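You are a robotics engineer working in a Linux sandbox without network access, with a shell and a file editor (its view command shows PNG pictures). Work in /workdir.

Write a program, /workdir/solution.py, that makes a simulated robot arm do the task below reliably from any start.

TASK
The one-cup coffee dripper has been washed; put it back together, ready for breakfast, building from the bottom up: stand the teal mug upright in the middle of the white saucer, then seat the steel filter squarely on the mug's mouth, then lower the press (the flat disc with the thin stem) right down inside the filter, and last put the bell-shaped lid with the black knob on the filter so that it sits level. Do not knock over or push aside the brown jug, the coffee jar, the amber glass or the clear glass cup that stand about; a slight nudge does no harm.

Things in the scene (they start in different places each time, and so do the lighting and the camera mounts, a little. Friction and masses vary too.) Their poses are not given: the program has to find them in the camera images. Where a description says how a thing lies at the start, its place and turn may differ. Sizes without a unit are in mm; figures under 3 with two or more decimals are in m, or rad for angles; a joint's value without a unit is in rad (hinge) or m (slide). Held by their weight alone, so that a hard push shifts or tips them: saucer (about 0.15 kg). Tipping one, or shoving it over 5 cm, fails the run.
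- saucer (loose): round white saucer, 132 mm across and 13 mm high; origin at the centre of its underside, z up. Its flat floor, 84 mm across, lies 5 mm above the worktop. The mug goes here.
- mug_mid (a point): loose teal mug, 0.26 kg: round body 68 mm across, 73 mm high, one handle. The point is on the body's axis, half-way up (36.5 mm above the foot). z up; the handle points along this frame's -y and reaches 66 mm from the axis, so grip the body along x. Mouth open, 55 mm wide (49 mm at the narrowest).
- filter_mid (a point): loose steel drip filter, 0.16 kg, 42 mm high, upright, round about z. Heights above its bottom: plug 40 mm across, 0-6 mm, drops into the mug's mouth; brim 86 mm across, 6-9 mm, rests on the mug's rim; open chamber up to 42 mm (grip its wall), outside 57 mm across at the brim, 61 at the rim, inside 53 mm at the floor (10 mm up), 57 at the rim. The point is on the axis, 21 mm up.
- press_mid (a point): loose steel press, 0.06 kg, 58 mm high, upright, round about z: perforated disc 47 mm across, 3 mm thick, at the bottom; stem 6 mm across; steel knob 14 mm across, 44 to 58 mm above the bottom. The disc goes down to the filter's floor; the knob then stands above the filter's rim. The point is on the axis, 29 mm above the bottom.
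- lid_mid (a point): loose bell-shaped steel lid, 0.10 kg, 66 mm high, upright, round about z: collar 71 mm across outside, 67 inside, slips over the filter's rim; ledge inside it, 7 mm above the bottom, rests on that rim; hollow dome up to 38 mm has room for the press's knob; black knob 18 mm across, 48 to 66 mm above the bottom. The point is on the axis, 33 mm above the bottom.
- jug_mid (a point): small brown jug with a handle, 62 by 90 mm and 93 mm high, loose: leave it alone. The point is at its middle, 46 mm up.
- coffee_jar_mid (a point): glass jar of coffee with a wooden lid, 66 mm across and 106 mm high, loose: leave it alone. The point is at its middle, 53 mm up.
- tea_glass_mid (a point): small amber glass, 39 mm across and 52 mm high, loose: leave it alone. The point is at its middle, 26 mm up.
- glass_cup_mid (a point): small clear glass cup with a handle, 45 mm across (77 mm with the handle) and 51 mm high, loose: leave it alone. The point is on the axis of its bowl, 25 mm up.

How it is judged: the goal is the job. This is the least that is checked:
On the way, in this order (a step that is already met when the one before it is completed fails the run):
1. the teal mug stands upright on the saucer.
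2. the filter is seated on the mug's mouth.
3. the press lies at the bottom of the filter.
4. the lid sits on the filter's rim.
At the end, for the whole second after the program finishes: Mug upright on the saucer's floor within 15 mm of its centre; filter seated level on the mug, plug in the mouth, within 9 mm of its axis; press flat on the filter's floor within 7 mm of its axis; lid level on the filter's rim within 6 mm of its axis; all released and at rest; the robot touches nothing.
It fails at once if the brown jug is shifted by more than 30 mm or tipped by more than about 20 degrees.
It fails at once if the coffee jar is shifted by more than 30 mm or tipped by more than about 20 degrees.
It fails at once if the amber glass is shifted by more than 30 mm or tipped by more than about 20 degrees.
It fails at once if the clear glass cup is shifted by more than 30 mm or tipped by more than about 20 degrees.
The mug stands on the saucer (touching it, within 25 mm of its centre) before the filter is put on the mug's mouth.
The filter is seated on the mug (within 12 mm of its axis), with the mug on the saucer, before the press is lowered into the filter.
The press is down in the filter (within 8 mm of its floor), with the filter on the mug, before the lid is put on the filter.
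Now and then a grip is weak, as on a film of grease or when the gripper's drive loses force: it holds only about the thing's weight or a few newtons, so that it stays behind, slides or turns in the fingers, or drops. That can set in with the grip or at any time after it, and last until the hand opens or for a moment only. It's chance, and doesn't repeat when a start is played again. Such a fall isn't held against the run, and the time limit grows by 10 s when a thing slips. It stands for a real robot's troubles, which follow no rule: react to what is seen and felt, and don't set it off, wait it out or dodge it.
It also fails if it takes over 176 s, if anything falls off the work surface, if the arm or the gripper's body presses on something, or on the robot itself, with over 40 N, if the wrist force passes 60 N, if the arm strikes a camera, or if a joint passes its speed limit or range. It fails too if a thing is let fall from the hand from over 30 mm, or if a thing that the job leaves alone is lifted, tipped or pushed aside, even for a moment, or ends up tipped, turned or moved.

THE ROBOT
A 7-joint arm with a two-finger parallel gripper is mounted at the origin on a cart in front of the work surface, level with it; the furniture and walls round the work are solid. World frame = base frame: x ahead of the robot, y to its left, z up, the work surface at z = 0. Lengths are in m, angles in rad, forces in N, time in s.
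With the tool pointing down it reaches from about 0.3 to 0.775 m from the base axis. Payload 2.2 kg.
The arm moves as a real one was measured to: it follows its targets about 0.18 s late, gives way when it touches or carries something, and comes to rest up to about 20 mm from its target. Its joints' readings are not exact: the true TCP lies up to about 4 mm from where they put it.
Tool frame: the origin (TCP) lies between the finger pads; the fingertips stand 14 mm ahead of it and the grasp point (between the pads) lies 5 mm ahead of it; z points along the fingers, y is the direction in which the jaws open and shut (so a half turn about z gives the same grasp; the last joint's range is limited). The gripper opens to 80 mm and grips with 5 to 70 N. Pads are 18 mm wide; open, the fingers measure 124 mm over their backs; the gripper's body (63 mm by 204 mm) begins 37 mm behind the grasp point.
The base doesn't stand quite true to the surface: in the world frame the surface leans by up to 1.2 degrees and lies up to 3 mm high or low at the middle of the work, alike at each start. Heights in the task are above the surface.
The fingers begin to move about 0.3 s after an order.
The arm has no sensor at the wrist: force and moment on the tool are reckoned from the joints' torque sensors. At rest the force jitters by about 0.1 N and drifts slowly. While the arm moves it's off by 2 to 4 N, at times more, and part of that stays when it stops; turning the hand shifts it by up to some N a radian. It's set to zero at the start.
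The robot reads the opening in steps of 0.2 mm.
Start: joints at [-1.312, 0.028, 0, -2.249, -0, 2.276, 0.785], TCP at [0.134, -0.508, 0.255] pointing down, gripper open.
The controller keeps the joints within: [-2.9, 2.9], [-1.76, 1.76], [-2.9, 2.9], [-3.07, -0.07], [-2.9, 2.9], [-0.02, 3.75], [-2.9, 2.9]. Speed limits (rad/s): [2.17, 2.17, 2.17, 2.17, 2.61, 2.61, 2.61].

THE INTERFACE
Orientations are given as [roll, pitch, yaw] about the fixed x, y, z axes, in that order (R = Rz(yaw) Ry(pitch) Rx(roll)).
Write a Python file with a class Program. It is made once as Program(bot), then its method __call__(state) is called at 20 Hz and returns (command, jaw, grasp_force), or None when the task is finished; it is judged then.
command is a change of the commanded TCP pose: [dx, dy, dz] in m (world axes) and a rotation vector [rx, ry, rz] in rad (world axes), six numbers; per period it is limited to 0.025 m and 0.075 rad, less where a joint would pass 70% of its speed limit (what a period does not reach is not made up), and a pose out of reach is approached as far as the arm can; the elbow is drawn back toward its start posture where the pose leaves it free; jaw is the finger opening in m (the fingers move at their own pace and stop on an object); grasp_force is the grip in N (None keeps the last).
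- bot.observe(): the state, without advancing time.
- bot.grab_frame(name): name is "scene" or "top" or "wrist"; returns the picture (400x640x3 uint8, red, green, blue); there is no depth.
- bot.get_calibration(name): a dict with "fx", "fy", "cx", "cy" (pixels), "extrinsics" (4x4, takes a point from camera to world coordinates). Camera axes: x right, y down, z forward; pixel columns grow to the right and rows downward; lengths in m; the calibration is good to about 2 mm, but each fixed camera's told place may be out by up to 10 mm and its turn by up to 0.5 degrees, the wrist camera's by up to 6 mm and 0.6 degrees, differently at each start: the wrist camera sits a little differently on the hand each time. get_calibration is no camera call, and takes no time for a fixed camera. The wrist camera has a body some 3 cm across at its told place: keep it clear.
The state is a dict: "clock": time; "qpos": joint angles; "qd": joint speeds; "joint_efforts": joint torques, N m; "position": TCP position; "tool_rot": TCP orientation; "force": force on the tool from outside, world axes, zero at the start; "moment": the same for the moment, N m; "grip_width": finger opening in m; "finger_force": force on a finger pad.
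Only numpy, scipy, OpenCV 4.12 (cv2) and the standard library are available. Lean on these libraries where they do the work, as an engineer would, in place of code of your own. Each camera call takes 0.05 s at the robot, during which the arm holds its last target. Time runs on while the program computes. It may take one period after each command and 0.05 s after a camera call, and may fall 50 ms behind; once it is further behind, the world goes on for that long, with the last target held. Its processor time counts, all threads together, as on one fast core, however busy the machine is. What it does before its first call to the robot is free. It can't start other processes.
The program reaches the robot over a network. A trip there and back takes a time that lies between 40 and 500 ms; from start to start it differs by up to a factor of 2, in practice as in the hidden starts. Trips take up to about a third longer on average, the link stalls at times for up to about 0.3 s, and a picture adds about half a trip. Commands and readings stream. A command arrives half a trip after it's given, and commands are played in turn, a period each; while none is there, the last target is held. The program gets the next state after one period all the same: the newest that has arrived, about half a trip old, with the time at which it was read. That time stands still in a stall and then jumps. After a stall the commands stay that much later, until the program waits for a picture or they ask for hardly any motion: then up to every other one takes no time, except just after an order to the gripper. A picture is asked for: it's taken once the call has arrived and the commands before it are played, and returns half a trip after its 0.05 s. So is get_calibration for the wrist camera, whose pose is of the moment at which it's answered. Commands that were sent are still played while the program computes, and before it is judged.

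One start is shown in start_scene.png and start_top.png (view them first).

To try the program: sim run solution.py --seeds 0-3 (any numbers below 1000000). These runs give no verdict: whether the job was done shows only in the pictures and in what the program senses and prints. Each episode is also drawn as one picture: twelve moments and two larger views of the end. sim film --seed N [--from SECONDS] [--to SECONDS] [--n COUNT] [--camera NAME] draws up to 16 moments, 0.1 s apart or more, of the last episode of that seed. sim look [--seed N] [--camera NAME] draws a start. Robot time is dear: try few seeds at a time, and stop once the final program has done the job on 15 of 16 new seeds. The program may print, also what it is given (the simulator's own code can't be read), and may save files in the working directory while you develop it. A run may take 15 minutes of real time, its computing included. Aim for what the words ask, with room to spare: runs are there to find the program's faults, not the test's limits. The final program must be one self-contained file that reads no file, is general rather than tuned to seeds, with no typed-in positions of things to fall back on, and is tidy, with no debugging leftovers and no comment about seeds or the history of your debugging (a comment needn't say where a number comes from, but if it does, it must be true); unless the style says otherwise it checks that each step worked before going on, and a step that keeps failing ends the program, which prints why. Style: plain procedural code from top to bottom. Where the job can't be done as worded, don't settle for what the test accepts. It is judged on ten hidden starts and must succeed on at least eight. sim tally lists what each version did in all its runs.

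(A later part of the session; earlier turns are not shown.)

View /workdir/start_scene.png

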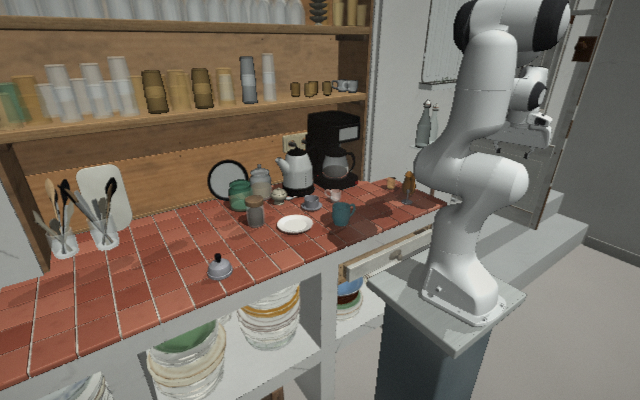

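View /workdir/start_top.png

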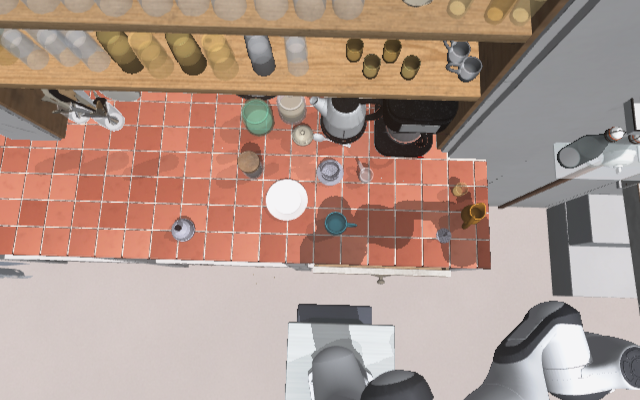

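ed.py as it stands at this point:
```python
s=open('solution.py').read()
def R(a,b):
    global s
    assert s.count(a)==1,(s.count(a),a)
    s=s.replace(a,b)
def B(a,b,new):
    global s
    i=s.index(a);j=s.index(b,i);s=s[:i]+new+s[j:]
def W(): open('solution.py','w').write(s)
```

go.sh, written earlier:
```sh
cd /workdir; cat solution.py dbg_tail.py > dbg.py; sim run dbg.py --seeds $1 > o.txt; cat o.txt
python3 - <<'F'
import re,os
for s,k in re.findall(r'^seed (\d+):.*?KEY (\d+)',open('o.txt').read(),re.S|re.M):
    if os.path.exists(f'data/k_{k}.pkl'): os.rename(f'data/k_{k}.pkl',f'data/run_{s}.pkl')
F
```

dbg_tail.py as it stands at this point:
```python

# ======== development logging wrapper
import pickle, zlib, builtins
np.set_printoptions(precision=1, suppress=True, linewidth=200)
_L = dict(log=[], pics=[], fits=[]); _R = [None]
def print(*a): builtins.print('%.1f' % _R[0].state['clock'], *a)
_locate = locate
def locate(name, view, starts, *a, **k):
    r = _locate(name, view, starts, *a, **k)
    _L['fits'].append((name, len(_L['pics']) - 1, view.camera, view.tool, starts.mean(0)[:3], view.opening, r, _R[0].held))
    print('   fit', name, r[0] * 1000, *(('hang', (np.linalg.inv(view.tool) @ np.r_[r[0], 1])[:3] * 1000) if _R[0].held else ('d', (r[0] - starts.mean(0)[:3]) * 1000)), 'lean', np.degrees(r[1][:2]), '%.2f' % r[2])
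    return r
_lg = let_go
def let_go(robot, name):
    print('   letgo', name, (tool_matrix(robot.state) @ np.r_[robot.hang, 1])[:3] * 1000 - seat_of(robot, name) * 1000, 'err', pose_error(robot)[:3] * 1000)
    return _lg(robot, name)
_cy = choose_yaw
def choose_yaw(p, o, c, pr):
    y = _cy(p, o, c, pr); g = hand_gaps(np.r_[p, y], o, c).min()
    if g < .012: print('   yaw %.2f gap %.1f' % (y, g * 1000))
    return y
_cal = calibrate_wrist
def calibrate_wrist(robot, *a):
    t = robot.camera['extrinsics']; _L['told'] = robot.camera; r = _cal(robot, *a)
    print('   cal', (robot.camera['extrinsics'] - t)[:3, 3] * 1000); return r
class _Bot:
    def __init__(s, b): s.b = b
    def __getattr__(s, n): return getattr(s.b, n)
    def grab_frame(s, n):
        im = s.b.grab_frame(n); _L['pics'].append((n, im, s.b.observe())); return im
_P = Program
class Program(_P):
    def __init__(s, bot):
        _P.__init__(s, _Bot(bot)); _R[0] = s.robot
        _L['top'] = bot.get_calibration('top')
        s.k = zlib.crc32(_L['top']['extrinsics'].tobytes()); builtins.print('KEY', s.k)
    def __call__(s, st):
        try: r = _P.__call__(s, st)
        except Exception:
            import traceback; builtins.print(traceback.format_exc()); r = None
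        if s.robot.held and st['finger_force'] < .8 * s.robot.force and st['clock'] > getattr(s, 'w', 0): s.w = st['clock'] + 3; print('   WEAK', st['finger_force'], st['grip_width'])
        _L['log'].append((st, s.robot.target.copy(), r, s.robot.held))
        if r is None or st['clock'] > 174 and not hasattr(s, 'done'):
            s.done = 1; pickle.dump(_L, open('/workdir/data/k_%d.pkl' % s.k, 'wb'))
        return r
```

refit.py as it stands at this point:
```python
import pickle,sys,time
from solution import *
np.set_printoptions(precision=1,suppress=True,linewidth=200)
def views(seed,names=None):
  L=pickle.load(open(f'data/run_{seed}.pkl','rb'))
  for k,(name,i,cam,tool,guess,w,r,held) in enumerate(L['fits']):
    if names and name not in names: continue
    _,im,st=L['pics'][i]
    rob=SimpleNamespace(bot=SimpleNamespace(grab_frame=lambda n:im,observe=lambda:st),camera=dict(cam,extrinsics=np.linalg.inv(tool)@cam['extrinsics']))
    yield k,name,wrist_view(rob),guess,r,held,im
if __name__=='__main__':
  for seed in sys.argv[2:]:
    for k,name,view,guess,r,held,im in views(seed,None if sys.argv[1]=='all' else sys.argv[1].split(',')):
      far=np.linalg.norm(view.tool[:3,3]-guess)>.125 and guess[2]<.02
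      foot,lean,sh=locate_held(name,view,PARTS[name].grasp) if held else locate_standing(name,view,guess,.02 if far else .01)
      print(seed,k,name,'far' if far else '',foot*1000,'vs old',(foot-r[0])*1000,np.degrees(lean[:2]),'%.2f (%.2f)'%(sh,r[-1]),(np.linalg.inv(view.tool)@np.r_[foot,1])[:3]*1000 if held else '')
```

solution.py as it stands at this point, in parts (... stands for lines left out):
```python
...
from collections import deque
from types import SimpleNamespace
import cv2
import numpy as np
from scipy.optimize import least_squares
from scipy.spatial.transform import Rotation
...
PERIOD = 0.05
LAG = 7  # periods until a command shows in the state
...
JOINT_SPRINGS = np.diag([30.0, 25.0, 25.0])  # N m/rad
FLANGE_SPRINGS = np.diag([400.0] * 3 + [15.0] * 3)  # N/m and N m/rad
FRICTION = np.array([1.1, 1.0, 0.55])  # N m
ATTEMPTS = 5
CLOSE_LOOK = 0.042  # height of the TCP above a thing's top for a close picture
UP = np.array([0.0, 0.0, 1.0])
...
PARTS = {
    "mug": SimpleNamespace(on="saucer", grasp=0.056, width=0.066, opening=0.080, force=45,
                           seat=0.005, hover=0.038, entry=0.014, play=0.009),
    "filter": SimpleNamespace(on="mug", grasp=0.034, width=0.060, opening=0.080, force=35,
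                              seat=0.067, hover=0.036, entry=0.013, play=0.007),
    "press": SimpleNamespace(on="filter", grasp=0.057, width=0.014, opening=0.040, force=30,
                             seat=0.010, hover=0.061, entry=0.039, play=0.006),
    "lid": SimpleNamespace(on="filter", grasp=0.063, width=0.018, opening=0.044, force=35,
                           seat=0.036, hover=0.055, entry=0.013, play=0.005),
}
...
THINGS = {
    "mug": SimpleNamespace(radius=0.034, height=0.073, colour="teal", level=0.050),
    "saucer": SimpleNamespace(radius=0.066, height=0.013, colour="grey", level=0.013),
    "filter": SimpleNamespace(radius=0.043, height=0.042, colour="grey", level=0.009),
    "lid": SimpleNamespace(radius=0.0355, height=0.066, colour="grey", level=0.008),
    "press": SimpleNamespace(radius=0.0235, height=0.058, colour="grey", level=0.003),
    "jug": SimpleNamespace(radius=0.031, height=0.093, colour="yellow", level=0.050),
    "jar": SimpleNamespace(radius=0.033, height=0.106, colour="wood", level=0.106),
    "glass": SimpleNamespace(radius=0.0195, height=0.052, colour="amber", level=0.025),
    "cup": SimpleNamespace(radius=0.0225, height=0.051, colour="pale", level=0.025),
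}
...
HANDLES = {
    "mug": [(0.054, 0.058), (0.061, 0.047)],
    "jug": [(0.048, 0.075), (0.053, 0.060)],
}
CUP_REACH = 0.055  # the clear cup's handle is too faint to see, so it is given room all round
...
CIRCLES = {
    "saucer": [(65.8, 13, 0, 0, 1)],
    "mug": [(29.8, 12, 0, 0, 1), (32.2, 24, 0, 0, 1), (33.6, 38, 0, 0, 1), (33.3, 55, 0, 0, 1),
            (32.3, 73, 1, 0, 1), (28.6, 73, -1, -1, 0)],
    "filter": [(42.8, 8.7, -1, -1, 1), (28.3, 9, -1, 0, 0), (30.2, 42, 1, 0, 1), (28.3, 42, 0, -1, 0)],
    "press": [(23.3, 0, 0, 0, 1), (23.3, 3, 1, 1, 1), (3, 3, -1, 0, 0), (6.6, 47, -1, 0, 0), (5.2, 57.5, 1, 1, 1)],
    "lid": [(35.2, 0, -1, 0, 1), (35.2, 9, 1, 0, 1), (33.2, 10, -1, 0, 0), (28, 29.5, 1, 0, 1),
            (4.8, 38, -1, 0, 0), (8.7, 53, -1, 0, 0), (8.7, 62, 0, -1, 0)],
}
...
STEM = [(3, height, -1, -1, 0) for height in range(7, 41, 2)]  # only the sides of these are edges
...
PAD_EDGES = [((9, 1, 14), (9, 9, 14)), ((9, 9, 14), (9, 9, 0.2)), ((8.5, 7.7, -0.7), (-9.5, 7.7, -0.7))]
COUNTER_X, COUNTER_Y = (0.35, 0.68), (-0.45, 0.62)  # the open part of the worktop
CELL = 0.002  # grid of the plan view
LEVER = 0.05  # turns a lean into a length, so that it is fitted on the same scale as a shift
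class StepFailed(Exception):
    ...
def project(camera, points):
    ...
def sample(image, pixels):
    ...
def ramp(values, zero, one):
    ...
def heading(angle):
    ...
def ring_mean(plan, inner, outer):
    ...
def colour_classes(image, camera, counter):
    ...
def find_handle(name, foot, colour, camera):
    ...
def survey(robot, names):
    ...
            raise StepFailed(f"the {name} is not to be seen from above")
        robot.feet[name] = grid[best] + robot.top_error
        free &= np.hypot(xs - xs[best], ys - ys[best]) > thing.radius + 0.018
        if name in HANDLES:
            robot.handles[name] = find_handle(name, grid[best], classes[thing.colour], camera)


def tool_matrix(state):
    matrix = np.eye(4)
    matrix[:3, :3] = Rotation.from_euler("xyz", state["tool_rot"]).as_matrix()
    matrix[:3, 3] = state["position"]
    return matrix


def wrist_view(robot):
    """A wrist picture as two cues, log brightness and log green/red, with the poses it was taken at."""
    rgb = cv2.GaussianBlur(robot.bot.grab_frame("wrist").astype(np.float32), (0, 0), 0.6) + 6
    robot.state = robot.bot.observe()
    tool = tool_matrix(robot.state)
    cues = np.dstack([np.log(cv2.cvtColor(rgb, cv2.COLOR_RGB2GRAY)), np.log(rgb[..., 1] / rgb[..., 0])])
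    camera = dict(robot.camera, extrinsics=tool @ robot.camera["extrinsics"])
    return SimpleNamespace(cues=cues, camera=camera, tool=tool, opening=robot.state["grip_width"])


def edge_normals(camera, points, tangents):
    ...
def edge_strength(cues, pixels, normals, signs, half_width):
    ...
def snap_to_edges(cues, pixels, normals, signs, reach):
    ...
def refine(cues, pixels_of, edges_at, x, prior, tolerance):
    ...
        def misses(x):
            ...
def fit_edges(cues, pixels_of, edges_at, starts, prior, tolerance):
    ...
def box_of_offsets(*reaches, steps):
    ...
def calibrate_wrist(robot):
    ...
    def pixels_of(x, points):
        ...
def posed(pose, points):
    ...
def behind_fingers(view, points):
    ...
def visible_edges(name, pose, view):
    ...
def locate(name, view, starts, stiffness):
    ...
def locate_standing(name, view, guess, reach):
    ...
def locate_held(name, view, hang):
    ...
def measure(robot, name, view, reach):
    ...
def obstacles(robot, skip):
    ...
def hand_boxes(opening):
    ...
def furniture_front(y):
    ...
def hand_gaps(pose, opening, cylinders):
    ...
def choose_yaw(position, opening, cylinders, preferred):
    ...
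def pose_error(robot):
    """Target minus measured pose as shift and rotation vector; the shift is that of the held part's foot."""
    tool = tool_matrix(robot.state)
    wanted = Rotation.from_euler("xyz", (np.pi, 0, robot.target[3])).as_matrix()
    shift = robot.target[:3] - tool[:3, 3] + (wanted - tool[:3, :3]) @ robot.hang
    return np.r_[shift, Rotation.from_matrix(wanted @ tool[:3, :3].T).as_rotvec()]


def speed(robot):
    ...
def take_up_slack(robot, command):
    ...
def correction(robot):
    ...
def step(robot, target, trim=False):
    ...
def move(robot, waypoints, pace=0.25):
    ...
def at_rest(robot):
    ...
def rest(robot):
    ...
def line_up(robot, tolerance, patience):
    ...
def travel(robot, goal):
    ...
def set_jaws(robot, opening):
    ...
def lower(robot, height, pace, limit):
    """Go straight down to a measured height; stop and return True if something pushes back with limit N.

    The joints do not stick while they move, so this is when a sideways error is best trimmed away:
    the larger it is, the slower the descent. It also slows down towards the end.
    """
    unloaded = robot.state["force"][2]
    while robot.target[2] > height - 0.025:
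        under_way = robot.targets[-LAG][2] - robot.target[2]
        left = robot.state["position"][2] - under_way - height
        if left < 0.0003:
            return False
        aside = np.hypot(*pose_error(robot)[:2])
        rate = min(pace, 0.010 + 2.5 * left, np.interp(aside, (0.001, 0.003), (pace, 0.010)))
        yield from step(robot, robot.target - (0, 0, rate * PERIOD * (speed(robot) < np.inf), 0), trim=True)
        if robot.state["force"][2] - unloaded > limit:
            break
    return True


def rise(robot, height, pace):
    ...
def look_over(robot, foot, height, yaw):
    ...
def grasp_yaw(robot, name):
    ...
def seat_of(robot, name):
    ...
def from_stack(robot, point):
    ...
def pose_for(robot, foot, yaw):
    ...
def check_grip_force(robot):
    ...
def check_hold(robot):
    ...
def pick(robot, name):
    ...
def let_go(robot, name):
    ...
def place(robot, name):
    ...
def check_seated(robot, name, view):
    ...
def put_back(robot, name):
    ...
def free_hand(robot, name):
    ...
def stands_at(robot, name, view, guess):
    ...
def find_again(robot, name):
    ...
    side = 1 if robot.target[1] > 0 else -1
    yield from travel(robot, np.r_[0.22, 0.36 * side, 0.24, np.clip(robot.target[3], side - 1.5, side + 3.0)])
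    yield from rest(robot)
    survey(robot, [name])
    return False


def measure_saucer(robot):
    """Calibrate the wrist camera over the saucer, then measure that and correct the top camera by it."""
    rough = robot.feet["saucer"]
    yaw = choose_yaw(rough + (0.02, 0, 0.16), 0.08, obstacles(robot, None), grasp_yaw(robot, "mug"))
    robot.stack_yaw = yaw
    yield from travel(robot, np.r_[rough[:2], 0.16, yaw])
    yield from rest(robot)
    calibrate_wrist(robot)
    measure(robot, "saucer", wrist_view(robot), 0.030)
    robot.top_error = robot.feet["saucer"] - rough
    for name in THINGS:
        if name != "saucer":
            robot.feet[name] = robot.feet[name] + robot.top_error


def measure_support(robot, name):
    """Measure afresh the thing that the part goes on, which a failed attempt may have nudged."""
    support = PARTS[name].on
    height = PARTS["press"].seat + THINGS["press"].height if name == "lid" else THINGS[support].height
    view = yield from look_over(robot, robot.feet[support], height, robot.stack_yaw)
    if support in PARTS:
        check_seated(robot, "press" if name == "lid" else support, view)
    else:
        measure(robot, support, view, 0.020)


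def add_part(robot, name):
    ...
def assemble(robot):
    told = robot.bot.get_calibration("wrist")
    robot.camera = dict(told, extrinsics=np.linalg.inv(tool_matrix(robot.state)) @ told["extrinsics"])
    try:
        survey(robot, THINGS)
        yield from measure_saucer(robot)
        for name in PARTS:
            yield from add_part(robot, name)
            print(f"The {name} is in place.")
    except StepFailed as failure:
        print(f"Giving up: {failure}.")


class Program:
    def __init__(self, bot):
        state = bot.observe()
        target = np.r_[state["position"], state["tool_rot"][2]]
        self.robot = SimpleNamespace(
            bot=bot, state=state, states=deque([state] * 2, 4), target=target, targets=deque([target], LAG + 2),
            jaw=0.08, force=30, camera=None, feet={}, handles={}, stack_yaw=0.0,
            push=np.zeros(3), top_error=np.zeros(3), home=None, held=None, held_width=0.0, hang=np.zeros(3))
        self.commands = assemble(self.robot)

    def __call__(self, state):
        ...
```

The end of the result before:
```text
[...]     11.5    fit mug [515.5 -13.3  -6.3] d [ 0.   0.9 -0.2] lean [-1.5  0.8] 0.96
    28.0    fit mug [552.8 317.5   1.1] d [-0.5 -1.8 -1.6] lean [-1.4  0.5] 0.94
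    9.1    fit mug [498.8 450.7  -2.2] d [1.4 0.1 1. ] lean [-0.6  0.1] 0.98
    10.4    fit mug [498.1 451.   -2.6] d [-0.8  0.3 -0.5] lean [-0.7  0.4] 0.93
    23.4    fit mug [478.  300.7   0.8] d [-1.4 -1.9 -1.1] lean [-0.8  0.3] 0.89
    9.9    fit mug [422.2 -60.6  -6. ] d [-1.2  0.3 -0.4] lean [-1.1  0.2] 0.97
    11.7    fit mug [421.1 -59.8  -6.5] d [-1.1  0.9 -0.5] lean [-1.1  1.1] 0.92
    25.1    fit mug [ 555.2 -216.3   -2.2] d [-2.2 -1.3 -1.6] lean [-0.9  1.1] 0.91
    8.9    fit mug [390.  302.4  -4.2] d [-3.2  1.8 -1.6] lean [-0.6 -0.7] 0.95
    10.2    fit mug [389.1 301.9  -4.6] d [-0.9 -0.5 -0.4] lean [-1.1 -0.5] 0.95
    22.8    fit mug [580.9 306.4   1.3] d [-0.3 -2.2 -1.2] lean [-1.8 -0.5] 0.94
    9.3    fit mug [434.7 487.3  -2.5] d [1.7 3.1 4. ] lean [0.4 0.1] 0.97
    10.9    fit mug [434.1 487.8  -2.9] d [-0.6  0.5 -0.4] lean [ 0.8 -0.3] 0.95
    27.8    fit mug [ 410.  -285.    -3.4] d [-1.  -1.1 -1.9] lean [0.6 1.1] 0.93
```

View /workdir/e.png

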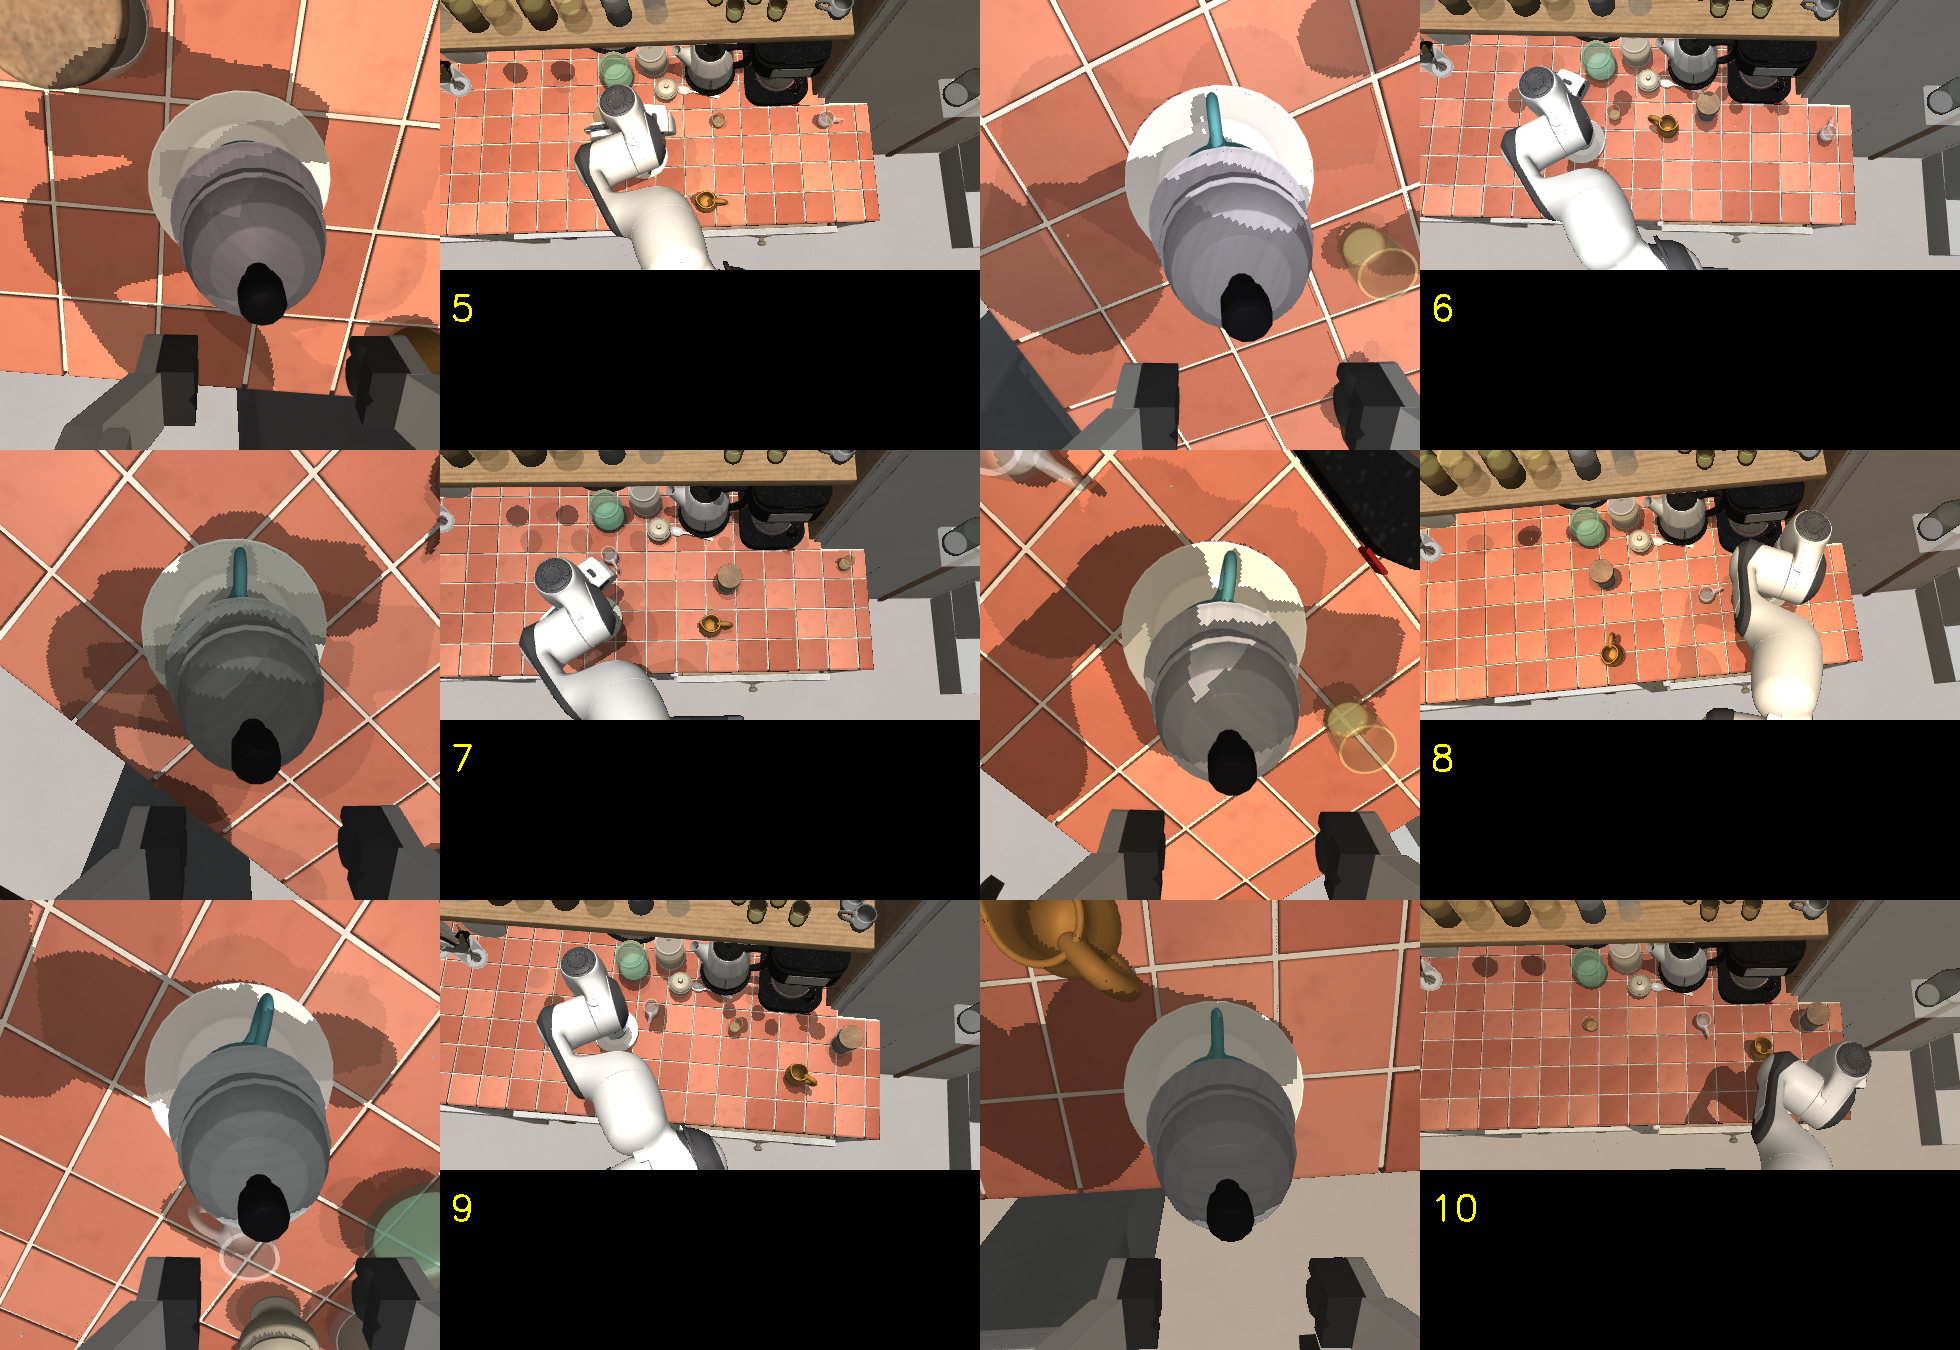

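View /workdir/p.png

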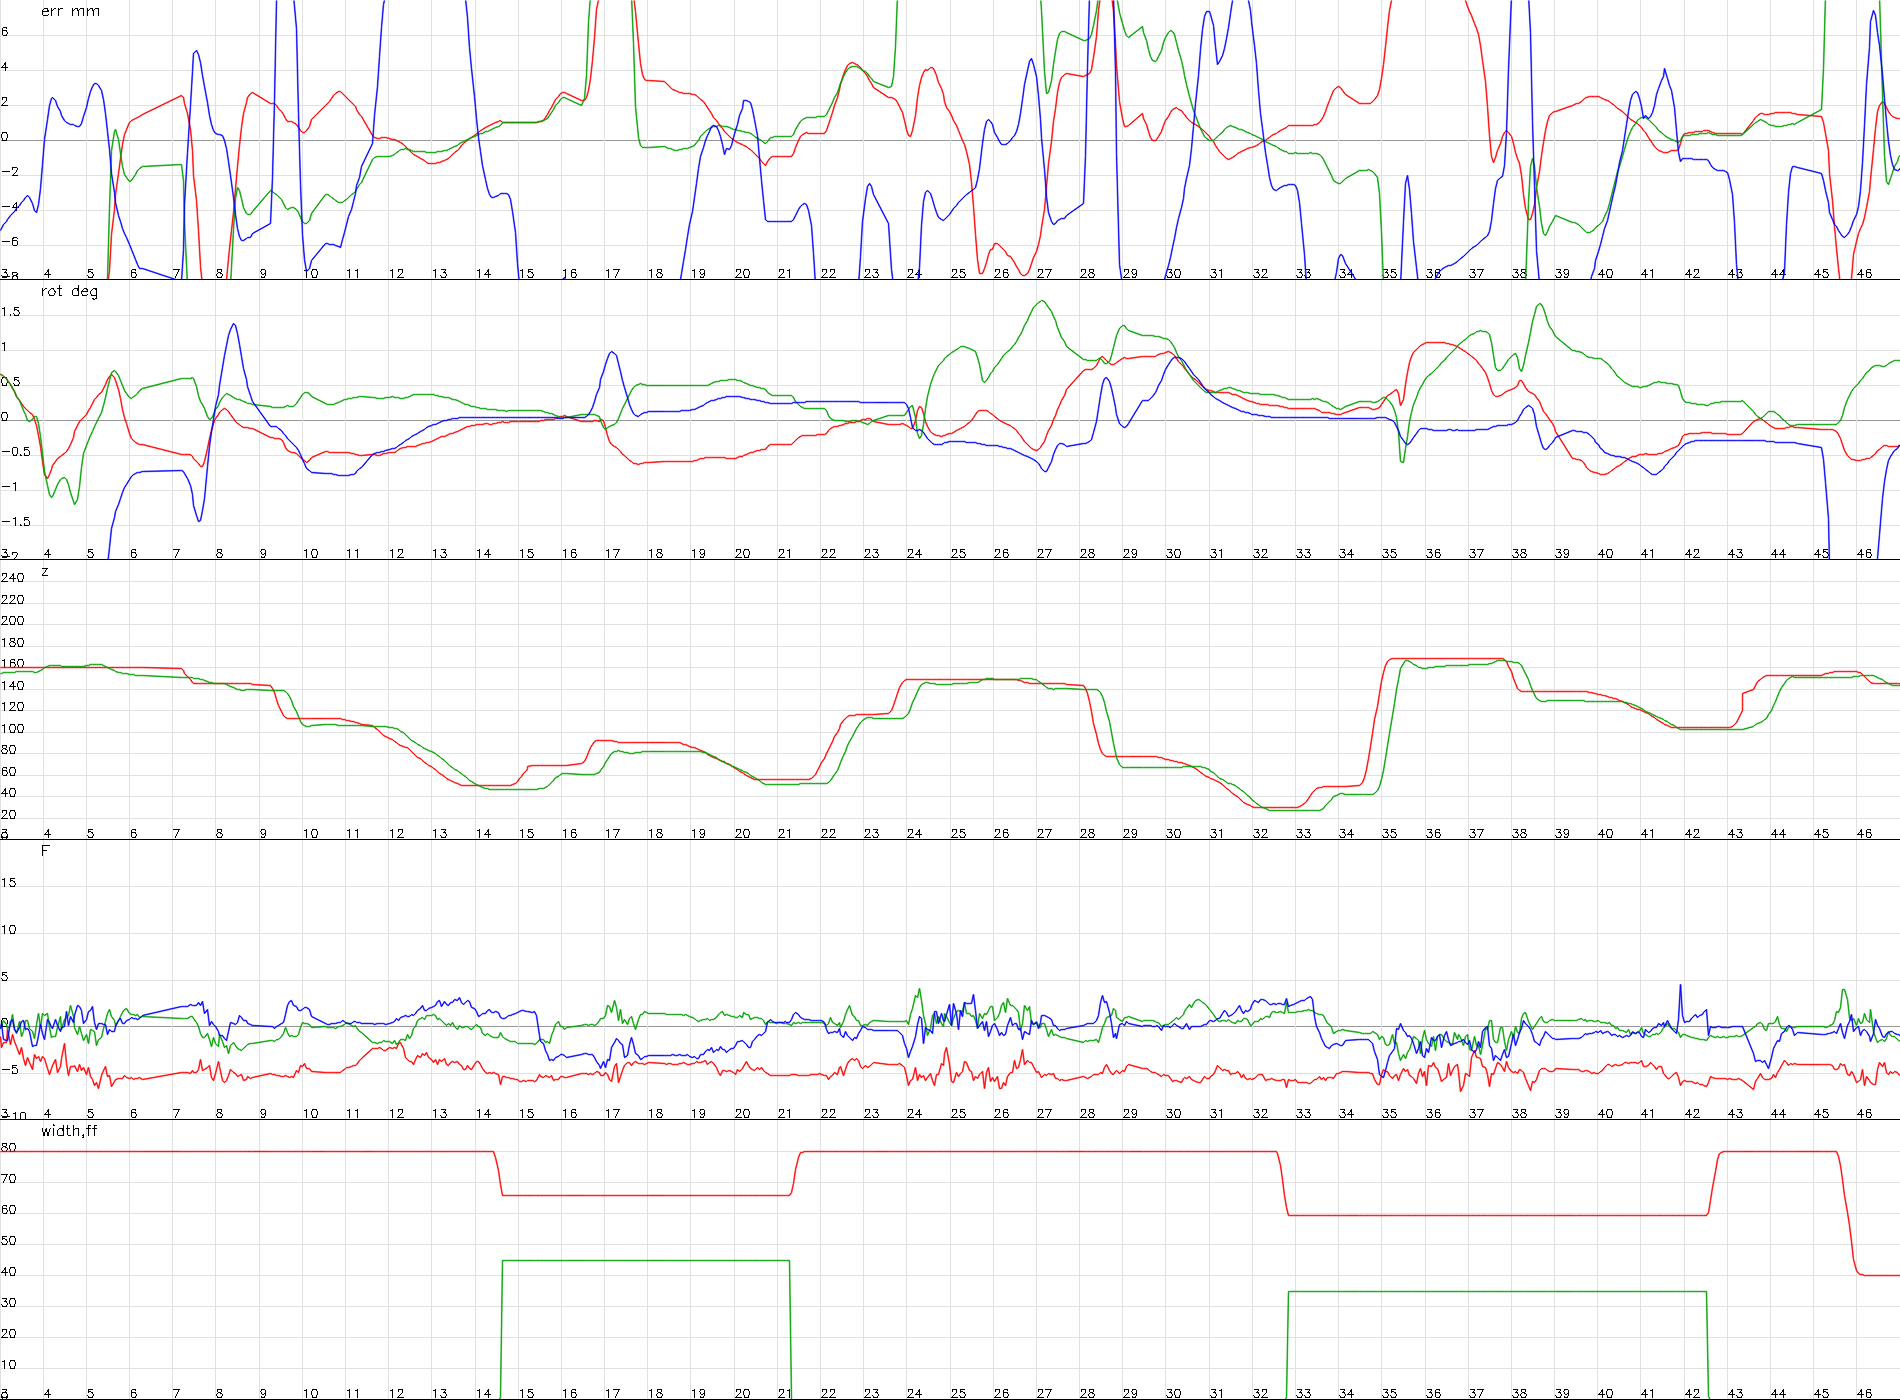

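```bash
cd /workdir; python3 - <<'E'
from ed import *
B("def tool_matrix","def wrist_view",'''def tool_matrix(robot):
    """The tool's pose as read, with the reading's tilt error (fixed in the arm's plane) taken out."""
    position = robot.state["position"]
    tilt = Rotation.from_euler("z", np.arctan2(position[1], position[0])).apply(robot.tilt_error)
    matrix = np.eye(4)
    matrix[:3, :3] = (Rotation.from_rotvec(tilt) * Rotation.from_euler("xyz", robot.state["tool_rot"])).as_matrix()
    matrix[:3, 3] = position
    return matrix


''')
import ed
ed.s=ed.s.replace("tool_matrix(robot.state)","tool_matrix(robot)")
B("def measure_saucer","def measure_support",'''def calibrate_on_saucer(robot):
    """Measure the saucer, and with it the errors of the wrist camera, the arm's tilt and the top camera.

    If the hand is tilted more than it reads, the saucer seems to drift as the hand comes down.
    """
    rough = robot.feet["saucer"]
    yaw = choose_yaw(rough + (0.02, 0, 0.11), 0.08, obstacles(robot, None), grasp_yaw(robot, "mug"))
    robot.stack_yaw = yaw
    yield from travel(robot, np.r_[rough[:2], 0.20, yaw])
    yield from rest(robot)
    calibrate_wrist(robot)
    high = wrist_view(robot)
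    measure(robot, "saucer", high, 0.030)
    from_high = robot.feet["saucer"]

    yield from move(robot, [np.r_[from_high[:2], 0.115, yaw]], 0.15)
    yield from rest(robot)
    low = wrist_view(robot)
    measure(robot, "saucer", low, 0.011)
    drift = (robot.feet["saucer"] - from_high) * (1, 1, 0) / (high.tool[2, 3] - low.tool[2, 3])
    tilt = Rotation.from_euler("z", -np.arctan2(rough[1], rough[0])).apply(np.cross(drift, UP))
    robot.tilt_error = np.clip(tilt, -0.035, 0.035)
    measure(robot, "saucer", wrist_view(robot), 0.011)

    robot.top_error = robot.feet["saucer"] - rough
    for name in THINGS:
        if name != "saucer":
            robot.feet[name] = robot.feet[name] + robot.top_error


''')
R("measure_saucer(robot)","calibrate_on_saucer(robot)")
R("top_error=np.zeros(3),","tilt_error=np.zeros(3), top_error=np.zeros(3),")
R("0.010 + 2.5 * left","0.009 + 1.8 * left")
W()
s=open('dbg_tail.py').read().replace("tool_matrix(robot.state)","tool_matrix(robot)")
s=s.replace("    print('   letgo'","    if name == 'mug': print('   tilt', np.degrees(robot.tilt_error))\n    print('   letgo'")
open('dbg_tail.py','w').write(s)
s=open('refit.py').read().replace("rob=SimpleNamespace(","rob=SimpleNamespace(tilt_error=np.zeros(3),");open('refit.py','w').write(s)
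E
cat > inject.py <<'E'

_P2 = Program
class Program(_P2):
    plan = None; until = 0
    def __call__(s, st):
        r = _P2.__call__(s, st); R = s.robot
        if s.plan is None: s.plan = [dict(mug='mid', lid='top'), dict(filter='mid', press='top'), dict(press='mid', filter='top'), dict(lid='mid', mug='top')][KEYS.index(s.k)]
        if r is not None and R.held in s.plan:
            d = from_stack(R, R.target); d0 = from_stack(R, R.home[0])
            if (s.plan[R.held] == 'mid' and d < .65 * d0) or (s.plan[R.held] == 'top' and d < .01):
                print('INJECT', R.held, s.plan.pop(R.held), R.target * 1000); s.until = st['clock'] + .15; s.w0 = R.held_width
        if r is not None and st['clock'] < s.until: r = (r[0], s.w0 + .004, r[2])
        return r
E
python3 - <<'E' > keys.py
import pickle,zlib
print('KEYS =',[zlib.crc32(pickle.load(open(f'data/start_{s}.pkl','rb'))['top'][1]['extrinsics'].tobytes()) for s in (11,12,13,14)])
E
sed 's/cat solution.py dbg_tail.py/cat solution.py dbg_tail.py keys.py inject.py/' go.sh > goi.sh; bash goi.sh 11-14
```

```text
seed 11: ran (68.24 s, 4.4 s of it while the program computed)
  peaks (forces smoothed over 0.04 s; joint_speed as a share of its limit): {'wrist_N': 4.0, 'joint_speed': 0.38}
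  printed:
    KEY 851970593
    5.0    cal [ 4.8 -2.1  3. ]
    5.4    fit saucer [ 512.6 -154.3   -4.5] d [10.6 -4.3 -4.5] lean [ 0.1 -0.2] 0.96
    7.3    fit saucer [ 513.7 -151.4   -5.4] d [ 1.1  2.9 -0.9] lean [-0.2  0.2] 0.98
    7.6    fit saucer [ 515.3 -147.5   -5. ] d [1.6 4.  0.4] lean [ 1.5 -0.5] 0.98
    11.1    fit mug [543.1 357.9  -2.8] d [-0.2 -0.7  2.1] lean [1.8 0.3] 0.92
    12.5    fit mug [543.7 358.2  -3.2] d [ 0.6  0.3 -0.4] lean [2.6 0.1] 0.89
    16.9    WEAK 10.261379033029545 0.06583
    18.2    fit mug [547.1 357.7  -2.7] hang [ 3.   0.4 71.1] lean [2.6 0.8] 0.84
    18.2 Attempt 1 with the mug: the mug has shifted in the grip.
    20.0    WEAK 7.443751806699481 0.065149
    20.8    tilt [ 2.  -0.1  0. ]
    20.8    letgo mug [ 25.8 504.3  -9.7] err [2.6 1.4 1.9]
    23.5    fit mug [542.  355.7  -3.2] d [ 0.8 -1.2  6.5] lean [2.6 0.1] 0.89
    25.3    fit mug [541.8 355.2  -2.7] d [-0.2 -0.5  0.5] lean [1.8 0.3] 0.92
    26.6    fit mug [542.1 356.3  -3.3] d [ 0.3  1.1 -0.6] lean [3.  0.1] 0.90
    32.0    fit mug [544.7 355.4   9.8] hang [ 1.4  0.  57.5] lean [2.  0.1] 0.89
    33.3 INJECT mug mid [  530.8   171.2   150.5 -1323. ]
    33.8    WEAK 10.403840058693028 0.06537599999999999
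    34.1 Attempt 2 with the mug: the mug slipped out of the grip.
    34.2 While putting it back, the mug slipped out of the grip.
    36.9    fit mug [552.1  62.9   3.4] d [19.  15.1  6.7] lean [ 0.1 -0.3] 0.47
    43.6    fit saucer [ 515.2 -147.6   -4.7] d [-0.1 -0.1  0.3] lean [ 1.5 -0.5] 0.97
    45.9    fit mug [455.8  71.9  -9.7] d [ -1.5 -12.7  -4.7] lean [1.  0.3] 0.41
    45.9 Attempt 3 with the mug: the mug is not standing upright where it was expected.
    47.5    fit mug [456.   72.   -7.1] d [ -1.4 -12.5  -2.1] lean [0.3 0.1] 0.42
    54.3    fit mug [455.2  70.7  -8.5] d [ -2.2 -13.8  -3.5] lean [0.5 0.7] 0.40
    54.3 Attempt 4 with the mug: the mug is not standing upright where it was expected.
    55.9    fit mug [456.1  72.   -7. ] d [ -1.2 -12.5  -2.1] lean [-0.2 -0.1] 0.38
    62.1    fit mug [455.8  71.   -9. ] d [ -1.6 -13.5  -4.1] lean [0.2 0.1] 0.39
    62.1 Attempt 5 with the mug: the mug is not standing upright where it was expected.
    63.6    fit mug [455.8  72.2  -6.8] d [ -1.5 -12.3  -1.8] lean [0.1 0.1] 0.41
    66.5 Giving up: the mug could not be put in place in 5 attempts.
seed 12: ran (103.22 s, 5.08 s of it while the program computed)
  peaks (forces smoothed over 0.04 s; joint_speed as a share of its limit): {'wrist_N': 5.56, 'joint_speed': 0.44}
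  printed:
    KEY 3471364595
    4.7    cal [-2.1 -0.1  7.7]
    5.1    fit saucer [455.  -85.5  -5.1] d [  1.  -11.5  -5.1] lean [-0.1 -0.4] 0.98
    6.9    fit saucer [455.3 -82.8  -5.6] d [ 0.3  2.6 -0.5] lean [-0.5 -0.4] 1.00
    7.2    fit saucer [455.7 -79.4  -5.3] d [0.4 3.4 0.3] lean [ 1.2 -0.6] 1.00
    9.8    fit mug [531.3 215.2  -4.1] d [-2.4  0.6  1.2] lean [ 2.2 -0.3] 0.90
    11.2    fit mug [531.4 215.1  -4.5] d [ 0.1 -0.1 -0.4] lean [ 2.4 -0.7] 0.87
    16.4    fit mug [534.  215.    7.8] hang [ 0.9 -0.5 56.4] lean [ 2.  -0.6] 0.95
    19.3    fit mug [450.7 -76.   26.1] hang [ 0.6 -0.3 56.4] lean [ 2.3 -0.6] 0.95
    22.5    tilt [1.7 0.1 0. ]
    22.5    letgo mug [ 0.5 -0.7 -1.7] err [-0.5  0.7  4.9]
    25.1    fit mug [457.1 -78.7  -2.2] d [ 1.4  0.7 -1.9] lean [ 3.  -1.2] 0.85
    25.1 The mug is in place.
    27.4    fit filter [ 436.3 -311.4   -6.5] d [ 2.6 -2.  -1.2] lean [ 1.6 -0.7] 0.97
    29.2    fit filter [ 435.7 -311.8   -6.9] d [-0.6 -0.4 -0.4] lean [ 1.6 -1.2] 0.95
    34.7    fit filter [ 438.5 -312.7   10.4] hang [-0.7 -0.6 33.9] lean [ 1.5 -1.1] 0.94
    35.6 INJECT filter mid [  443.5  -224.3   136.7 -1327.1]
    36.1    WEAK 0.9412907333964071 0.060608999999999996
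    36.3 Attempt 1 with the filter: the filter slipped out of the grip.
    36.3 While putting it back, the filter slipped out of the grip.
    40.2    fit filter [465.7 -86.   56.9] d [ 8.5 -7.3 -7.9] lean [1.9 0.3] 0.21
    40.2    fit filter [ 463.6 -103.2   62.5] d [  6.5 -24.5  -6.3] lean [-0.  1.] 0.25
    40.2    fit filter [ 463.  -103.6   64.5] d [  5.9 -24.9  -8.3] lean [-0.3 -0. ] 0.23
    46.8    fit mug [457.6 -84.3  -1.9] d [ 1.9 -4.9 -1.6] lean [ 2.5 -1.3] 0.89
    48.6    fit filter [ 457.7 -184.6   -3.7] d [ 2.  -1.2  1.6] lean [ 7.7 -1.1] 0.82
    50.4    fit filter [ 457.2 -184.6   -3.8] d [-0.4  0.  -0.1] lean [ 7.5 -1.5] 0.79
    55.7    fit filter [ 459.3 -186.3   16.8] hang [ 0.9 -0.1 31.6] lean [ 8.2 -3.7] 0.96
    55.7 Attempt 2 with the filter: the filter has shifted in the grip.
    57.4    letgo filter [  -0.7 -100.2  -72.1] err [ 0.3 -0.1  1.8]
    60.1    fit filter [ 456.8 -186.    -4.9] d [-0.1 -1.5  2.1] lean [ 2.5 -0.3] 0.72
    62.0    fit filter [ 457.3 -185.9   -6.9] d [ 0.6  0.1 -2. ] lean [ 3.  -0.2] 0.69
    63.6    fit filter [ 457.3 -185.1   -3.7] d [-0.1  0.8  3.2] lean [ 8.1 -1.9] 0.91
    69.6    fit filter [ 458.5 -186.3   14.6] hang [ 1.1  0.9 34.9] lean [ 8.4 -1.6] 0.90
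    69.6 Attempt 3 with the filter: the filter has shifted in the grip.
    72.3    letgo filter [   1.5 -101.5  -69. ] err [-1.9  0.7 -8. ]
    75.1    fit filter [ 458.8 -186.7   -4. ] d [-0.3 -0.8 -0.1] lean [ 7.3 -0.9] 0.82
    77.0    fit filter [ 459.3 -187.    -3.9] d [ 0.5 -0.3  0.1] lean [ 7.4 -0.9] 0.81
    78.4    fit filter [ 459.5 -186.9   -3.6] d [0.2 0.1 0.2] lean [ 7.8 -1.9] 0.90
    83.7    fit filter [ 460.3 -187.9   16.2] hang [-0.3  0.8 34.4] lean [ 8.3 -1.3] 0.94
    83.7 Attempt 4 with the filter: the filter has shifted in the grip.
    85.5    letgo filter [   2.  -102.4  -68.8] err [-0.1 -0.1 -3.4]
    88.2    fit filter [ 459.6 -186.6   -4.7] d [-0.   0.1 -1.1] lean [ 4.  -0.4] 0.73
    90.1    fit filter [ 460.1 -186.8   -7.2] d [ 0.5 -0.2 -2.5] lean [ 2.6 -0.1] 0.63
    91.8    fit filter [ 459.8 -186.    -3.9] d [-0.3  0.9  3.4] lean [ 8.  -1.6] 0.86
    97.0    fit filter [ 460.7 -187.2   17.3] hang [ 1.1  0.7 34.3] lean [ 8.3 -1.5] 0.94
    97.0 Attempt 5 with the filter: the filter has shifted in the grip.
    98.8    letgo filter [   2.4 -102.   -69.1] err [-0.3  0.4 -4.5]
    101.7    fit filter [ 459.5 -187.5   -4.7] d [-0.6 -1.1 -0.7] lean [ 4.4 -0.5] 0.74
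    101.7 Giving up: the filter could not be put in place in 5 attempts.
seed 13: ran (104.61 s, 5.71 s of it while the program computed)
  peaks (forces smoothed over 0.04 s; joint_speed as a share of its limit): {'wrist_N': 4.14, 'joint_speed': 0.28}
  printed:
    KEY 607772319
    6.0    cal [ 0.1 -3.4  7. ]
    6.4    fit saucer [452.4 155.6  -3.7] d [-5.6 -8.4 -3.7] lean [-0.3 -0.6] 0.96
    8.5    fit saucer [450.9 157.9  -4.3] d [-1.5  2.3 -0.6] lean [-0.4 -0.8] 0.94
    8.8    fit saucer [448.8 161.3  -3.9] d [-2.   3.3  0.4] lean [1.2 0.1] 0.96
    11.8    fit mug [ 497.2 -252.9   -6.9] d [ 2.4 -0.2 -2.9] lean [0.7 0.4] 0.94
    13.5    fit mug [ 496.9 -252.8   -7. ] d [-0.3  0.2 -0.1] lean [1.2 0.5] 0.89
    19.3    fit mug [ 499.2 -253.     5.6] hang [ 1.  -0.3 56.6] lean [ 1.5 -1.4] 0.89
    23.4    fit mug [440.5 154.9  30.2] hang [ 0.7 -0.1 56.3] lean [-0.1  1.4] 0.87
    27.5    tilt [1.8 0.4 0. ]
    27.5    letgo mug [ 3.3  0.8 -1.6] err [-3.3 -0.8  0.3]
    30.5    fit mug [450.4 162.6   0.3] d [ 1.5  1.4 -0.8] lean [1.3 1.3] 0.84
    30.5 The mug is in place.
    33.9    fit filter [ 389.4 -323.1   -7.5] d [ 2.6 -2.4 -3.5] lean [ 1.2 -0.8] 0.94
    35.8    fit filter [ 389.7 -323.    -7.6] d [ 0.3  0.2 -0.1] lean [ 1.5 -1.3] 0.86
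    41.9    fit filter [ 390.6 -324.4   11.1] hang [-0.8 -0.9 33.3] lean [ 1.4 -1.2] 0.93
    44.5 INJECT filter top [450.6 156.3 137.4 196.7]
    45.0    WEAK 0.10327082562071155 0.06129
    45.2 Attempt 1 with the filter: the filter slipped out of the grip.
    45.3 While putting it back, the filter slipped out of the grip.
    48.7    fit filter [451.2 166.   67.2] d [ 0.8  3.3 -0. ] lean [0.4 0.6] 0.74
    48.7 The filter is in place.
    50.4    fit press [516.6  80.6  -2.3] d [ 1.8 -2.7  1.6] lean [1. 0.] 0.85
    52.3    fit press [516.1  80.9  -3.6] d [-0.6  0.3 -1.2] lean [1.  0.2] 0.77
    56.3    WEAK 9.431158304214478 0.01362
    57.2 Attempt 1 with the press: the press slipped out of the grip.
    57.3 While putting it back, the press slipped out of the grip.
    59.3    fit press [517.6  82.1  -2.9] d [-0.8  0.2  0.6] lean [1.1 0.1] 0.86
    60.4    fit press [517.7  82.   -2.6] d [ 0.1 -0.1  0.3] lean [1.  0.1] 0.87
    61.9    fit press [517.3  82.3  -3.7] d [-0.3  0.3 -1.1] lean [1.1 0.1] 0.80
    67.8    fit press [520.2  83.1  17.4] hang [ 0.1 -1.  55. ] lean [0.9 0.1] 0.68
    67.8    yaw 0.20 gap 11.0
    69.0 INJECT press mid [ 494.1  111.3  196.1 -151.3]
    69.5    WEAK 17.181091234087944 0.013165999999999999
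    69.8 Attempt 2 with the press: the press slipped out of the grip.
    69.9 While putting it back, the press slipped out of the grip.
    73.1    fit filter [451.3 166.   66.9] d [ 0.2 -0.  -0.3] lean [0.4 0.9] 0.88
    73.1    fit sunk press [453.4 158.3  80.6] d [ 2.1 -7.7  3.7] lean [0.4 0.9] 0.32
    73.1    fit sunk press [455.2 134.9  35.4] d [  4.1 -31.1 -45.8] lean [ 0.2 -0.1] 0.42
    73.1    fit sunk press [469.9 191.3 104.9] d [18.7 25.3 -6.3] lean [ 0.4 -0.1] 0.39
    78.8    fit filter [451.4 166.6  67.2] d [ 1.   4.  -0.1] lean [0.6 0.7] 0.72
    80.9    fit press [528.   73.  -17.9] d [-10.9  -2.3 -13.9] lean [0.3 0.3] 0.26
    80.9 Attempt 3 with the press: the press is not standing upright where it was expected.
    82.4    fit press [532.4  84.2   0.5] d [-6.4  9.   4.5] lean [ 0.8 -1.1] 0.24
    89.2    fit press [519.3  86.7 -11. ] d [-19.5  11.4  -7.1] lean [ 3.  -1.1] 0.26
    89.2 Attempt 4 with the press: the press is not standing upright where it was expected.
    90.7    fit press [535.3  83.9   6. ] d [-3.5  8.6 10. ] lean [ 0.9 -0.4] 0.26
    98.1    fit press [524.7  85.9   0.7] d [-14.1  10.6   4.6] lean [ 2.3 -0.9] 0.26
    98.1 Attempt 5 with the press: the press is not standing upright where it was expected.
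    99.7    fit press [504.4  87.7 -42.7] d [-34.5  12.4 -38.7] lean [0.5 0.1] 0.31
    102.7 Giving up: the press could not be put in place in 5 attempts.
seed 14: ran (59.11 s, 4.69 s of it while the program computed)
  peaks (forces smoothed over 0.04 s; joint_speed as a share of its limit): {'wrist_N': 3.79, 'joint_speed': 0.38}
  printed:
    KEY 2974302732
    0.0    yaw -0.96 gap 7.8
    7.2    cal [ 2.7 -1.9  5.5]
    7.6    fit saucer [484.3 414.4  -1.9] d [ 10.3 -15.6  -1.9] lean [-0.  -0.9] 0.99
    9.6    fit saucer [481.9 416.3  -2.6] d [-2.4  1.9 -0.7] lean [-0.2 -1.1] 0.98
    9.9    fit saucer [478.9 418.7  -1.8] d [-2.9  2.5  0.7] lean [1.1 0.3] 0.97
    9.9    yaw -0.98 gap 8.0
    13.1    fit mug [525.2 -39.9  -4.3] d [-3.7  1.4 -2.5] lean [1.4 0.3] 0.90
    13.1    yaw -0.98 gap 8.3
    14.5    fit mug [525.3 -40.   -5. ] d [ 0.1 -0.1 -0.7] lean [1.8 0. ] 0.85
    20.0    fit mug [528.7 -40.2  11.7] hang [ 1.8 -0.8 55.5] lean [2.  0.3] 0.84
    22.4 INJECT mug top [ 478.4  409.   143.7 -981.5]
    23.1    WEAK 1.776523165276771 0.06673799999999999
    23.4 Attempt 1 with the mug: the mug slipped out of the grip.
    23.4 While putting it back, the mug slipped out of the grip.
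    26.9    fit mug [486.1 420.4  12.5] d [7.1 1.7 9.3] lean [-0.4 -0.4] 0.15
    26.9    fit mug [488.1 446.2   2.2] d [ 9.1 27.5 -5. ] lean [-0.   0.1] 0.27
    26.9    fit mug [488.  446.5   1.9] d [  9.   27.8 -10.3] lean [-0.   0.1] 0.28
    32.7    fit saucer [476.7 412.8  -1.9] d [-2.3 -5.9 -0.1] lean [0.9 0.3] 0.97
    35.1    fit mug [378.9 441.2   3.2] d [17.9  6.4  5. ] lean [ 0.2 -0.1] 0.25
    35.1 Attempt 2 with the mug: the mug is not standing upright where it was expected.
    36.8    fit mug [382.5 444.5   5.1] d [21.6  9.8  7. ] lean [ 0.2 -0. ] 0.29
    41.3    fit mug [378.8 441.1   3.3] d [17.8  6.4  5.1] lean [-0.  -0.3] 0.27
    41.3 Attempt 3 with the mug: the mug is not standing upright where it was expected.
    42.9    fit mug [382.6 444.2   5.2] d [21.7  9.5  7. ] lean [ 0.  -0.1] 0.34
    47.5    fit mug [370.1 423.   -6. ] d [  9.2 -11.8  -4.1] lean [0.3 0.2] 0.24
    47.5 Attempt 4 with the mug: the mug is not standing upright where it was expected.
    49.1    fit mug [367.6 434.    3.2] d [ 6.7 -0.7  5. ] lean [-0.4  0. ] 0.29
    53.7    fit mug [372.8 443.6  -6. ] d [11.9  8.9 -4.2] lean [-0.3  0.3] 0.27
    53.7 Attempt 5 with the mug: the mug is not standing upright where it was expected.
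    55.5    fit mug [383.6 446.2   7.2] d [22.7 11.5  9. ] lean [ 0.5 -0.1] 0.32
    57.4 Giving up: the mug could not be put in place in 5 attempts.
seed 11 drawn, picture: /workdir/pics/film_46_11.png
seed 12 drawn, picture: /workdir/pics/film_46_12.png
seed 13 drawn, picture: /workdir/pics/film_46_13.png
seed 14 drawn, picture: /workdir/pics/film_46_14.png
4 run
```

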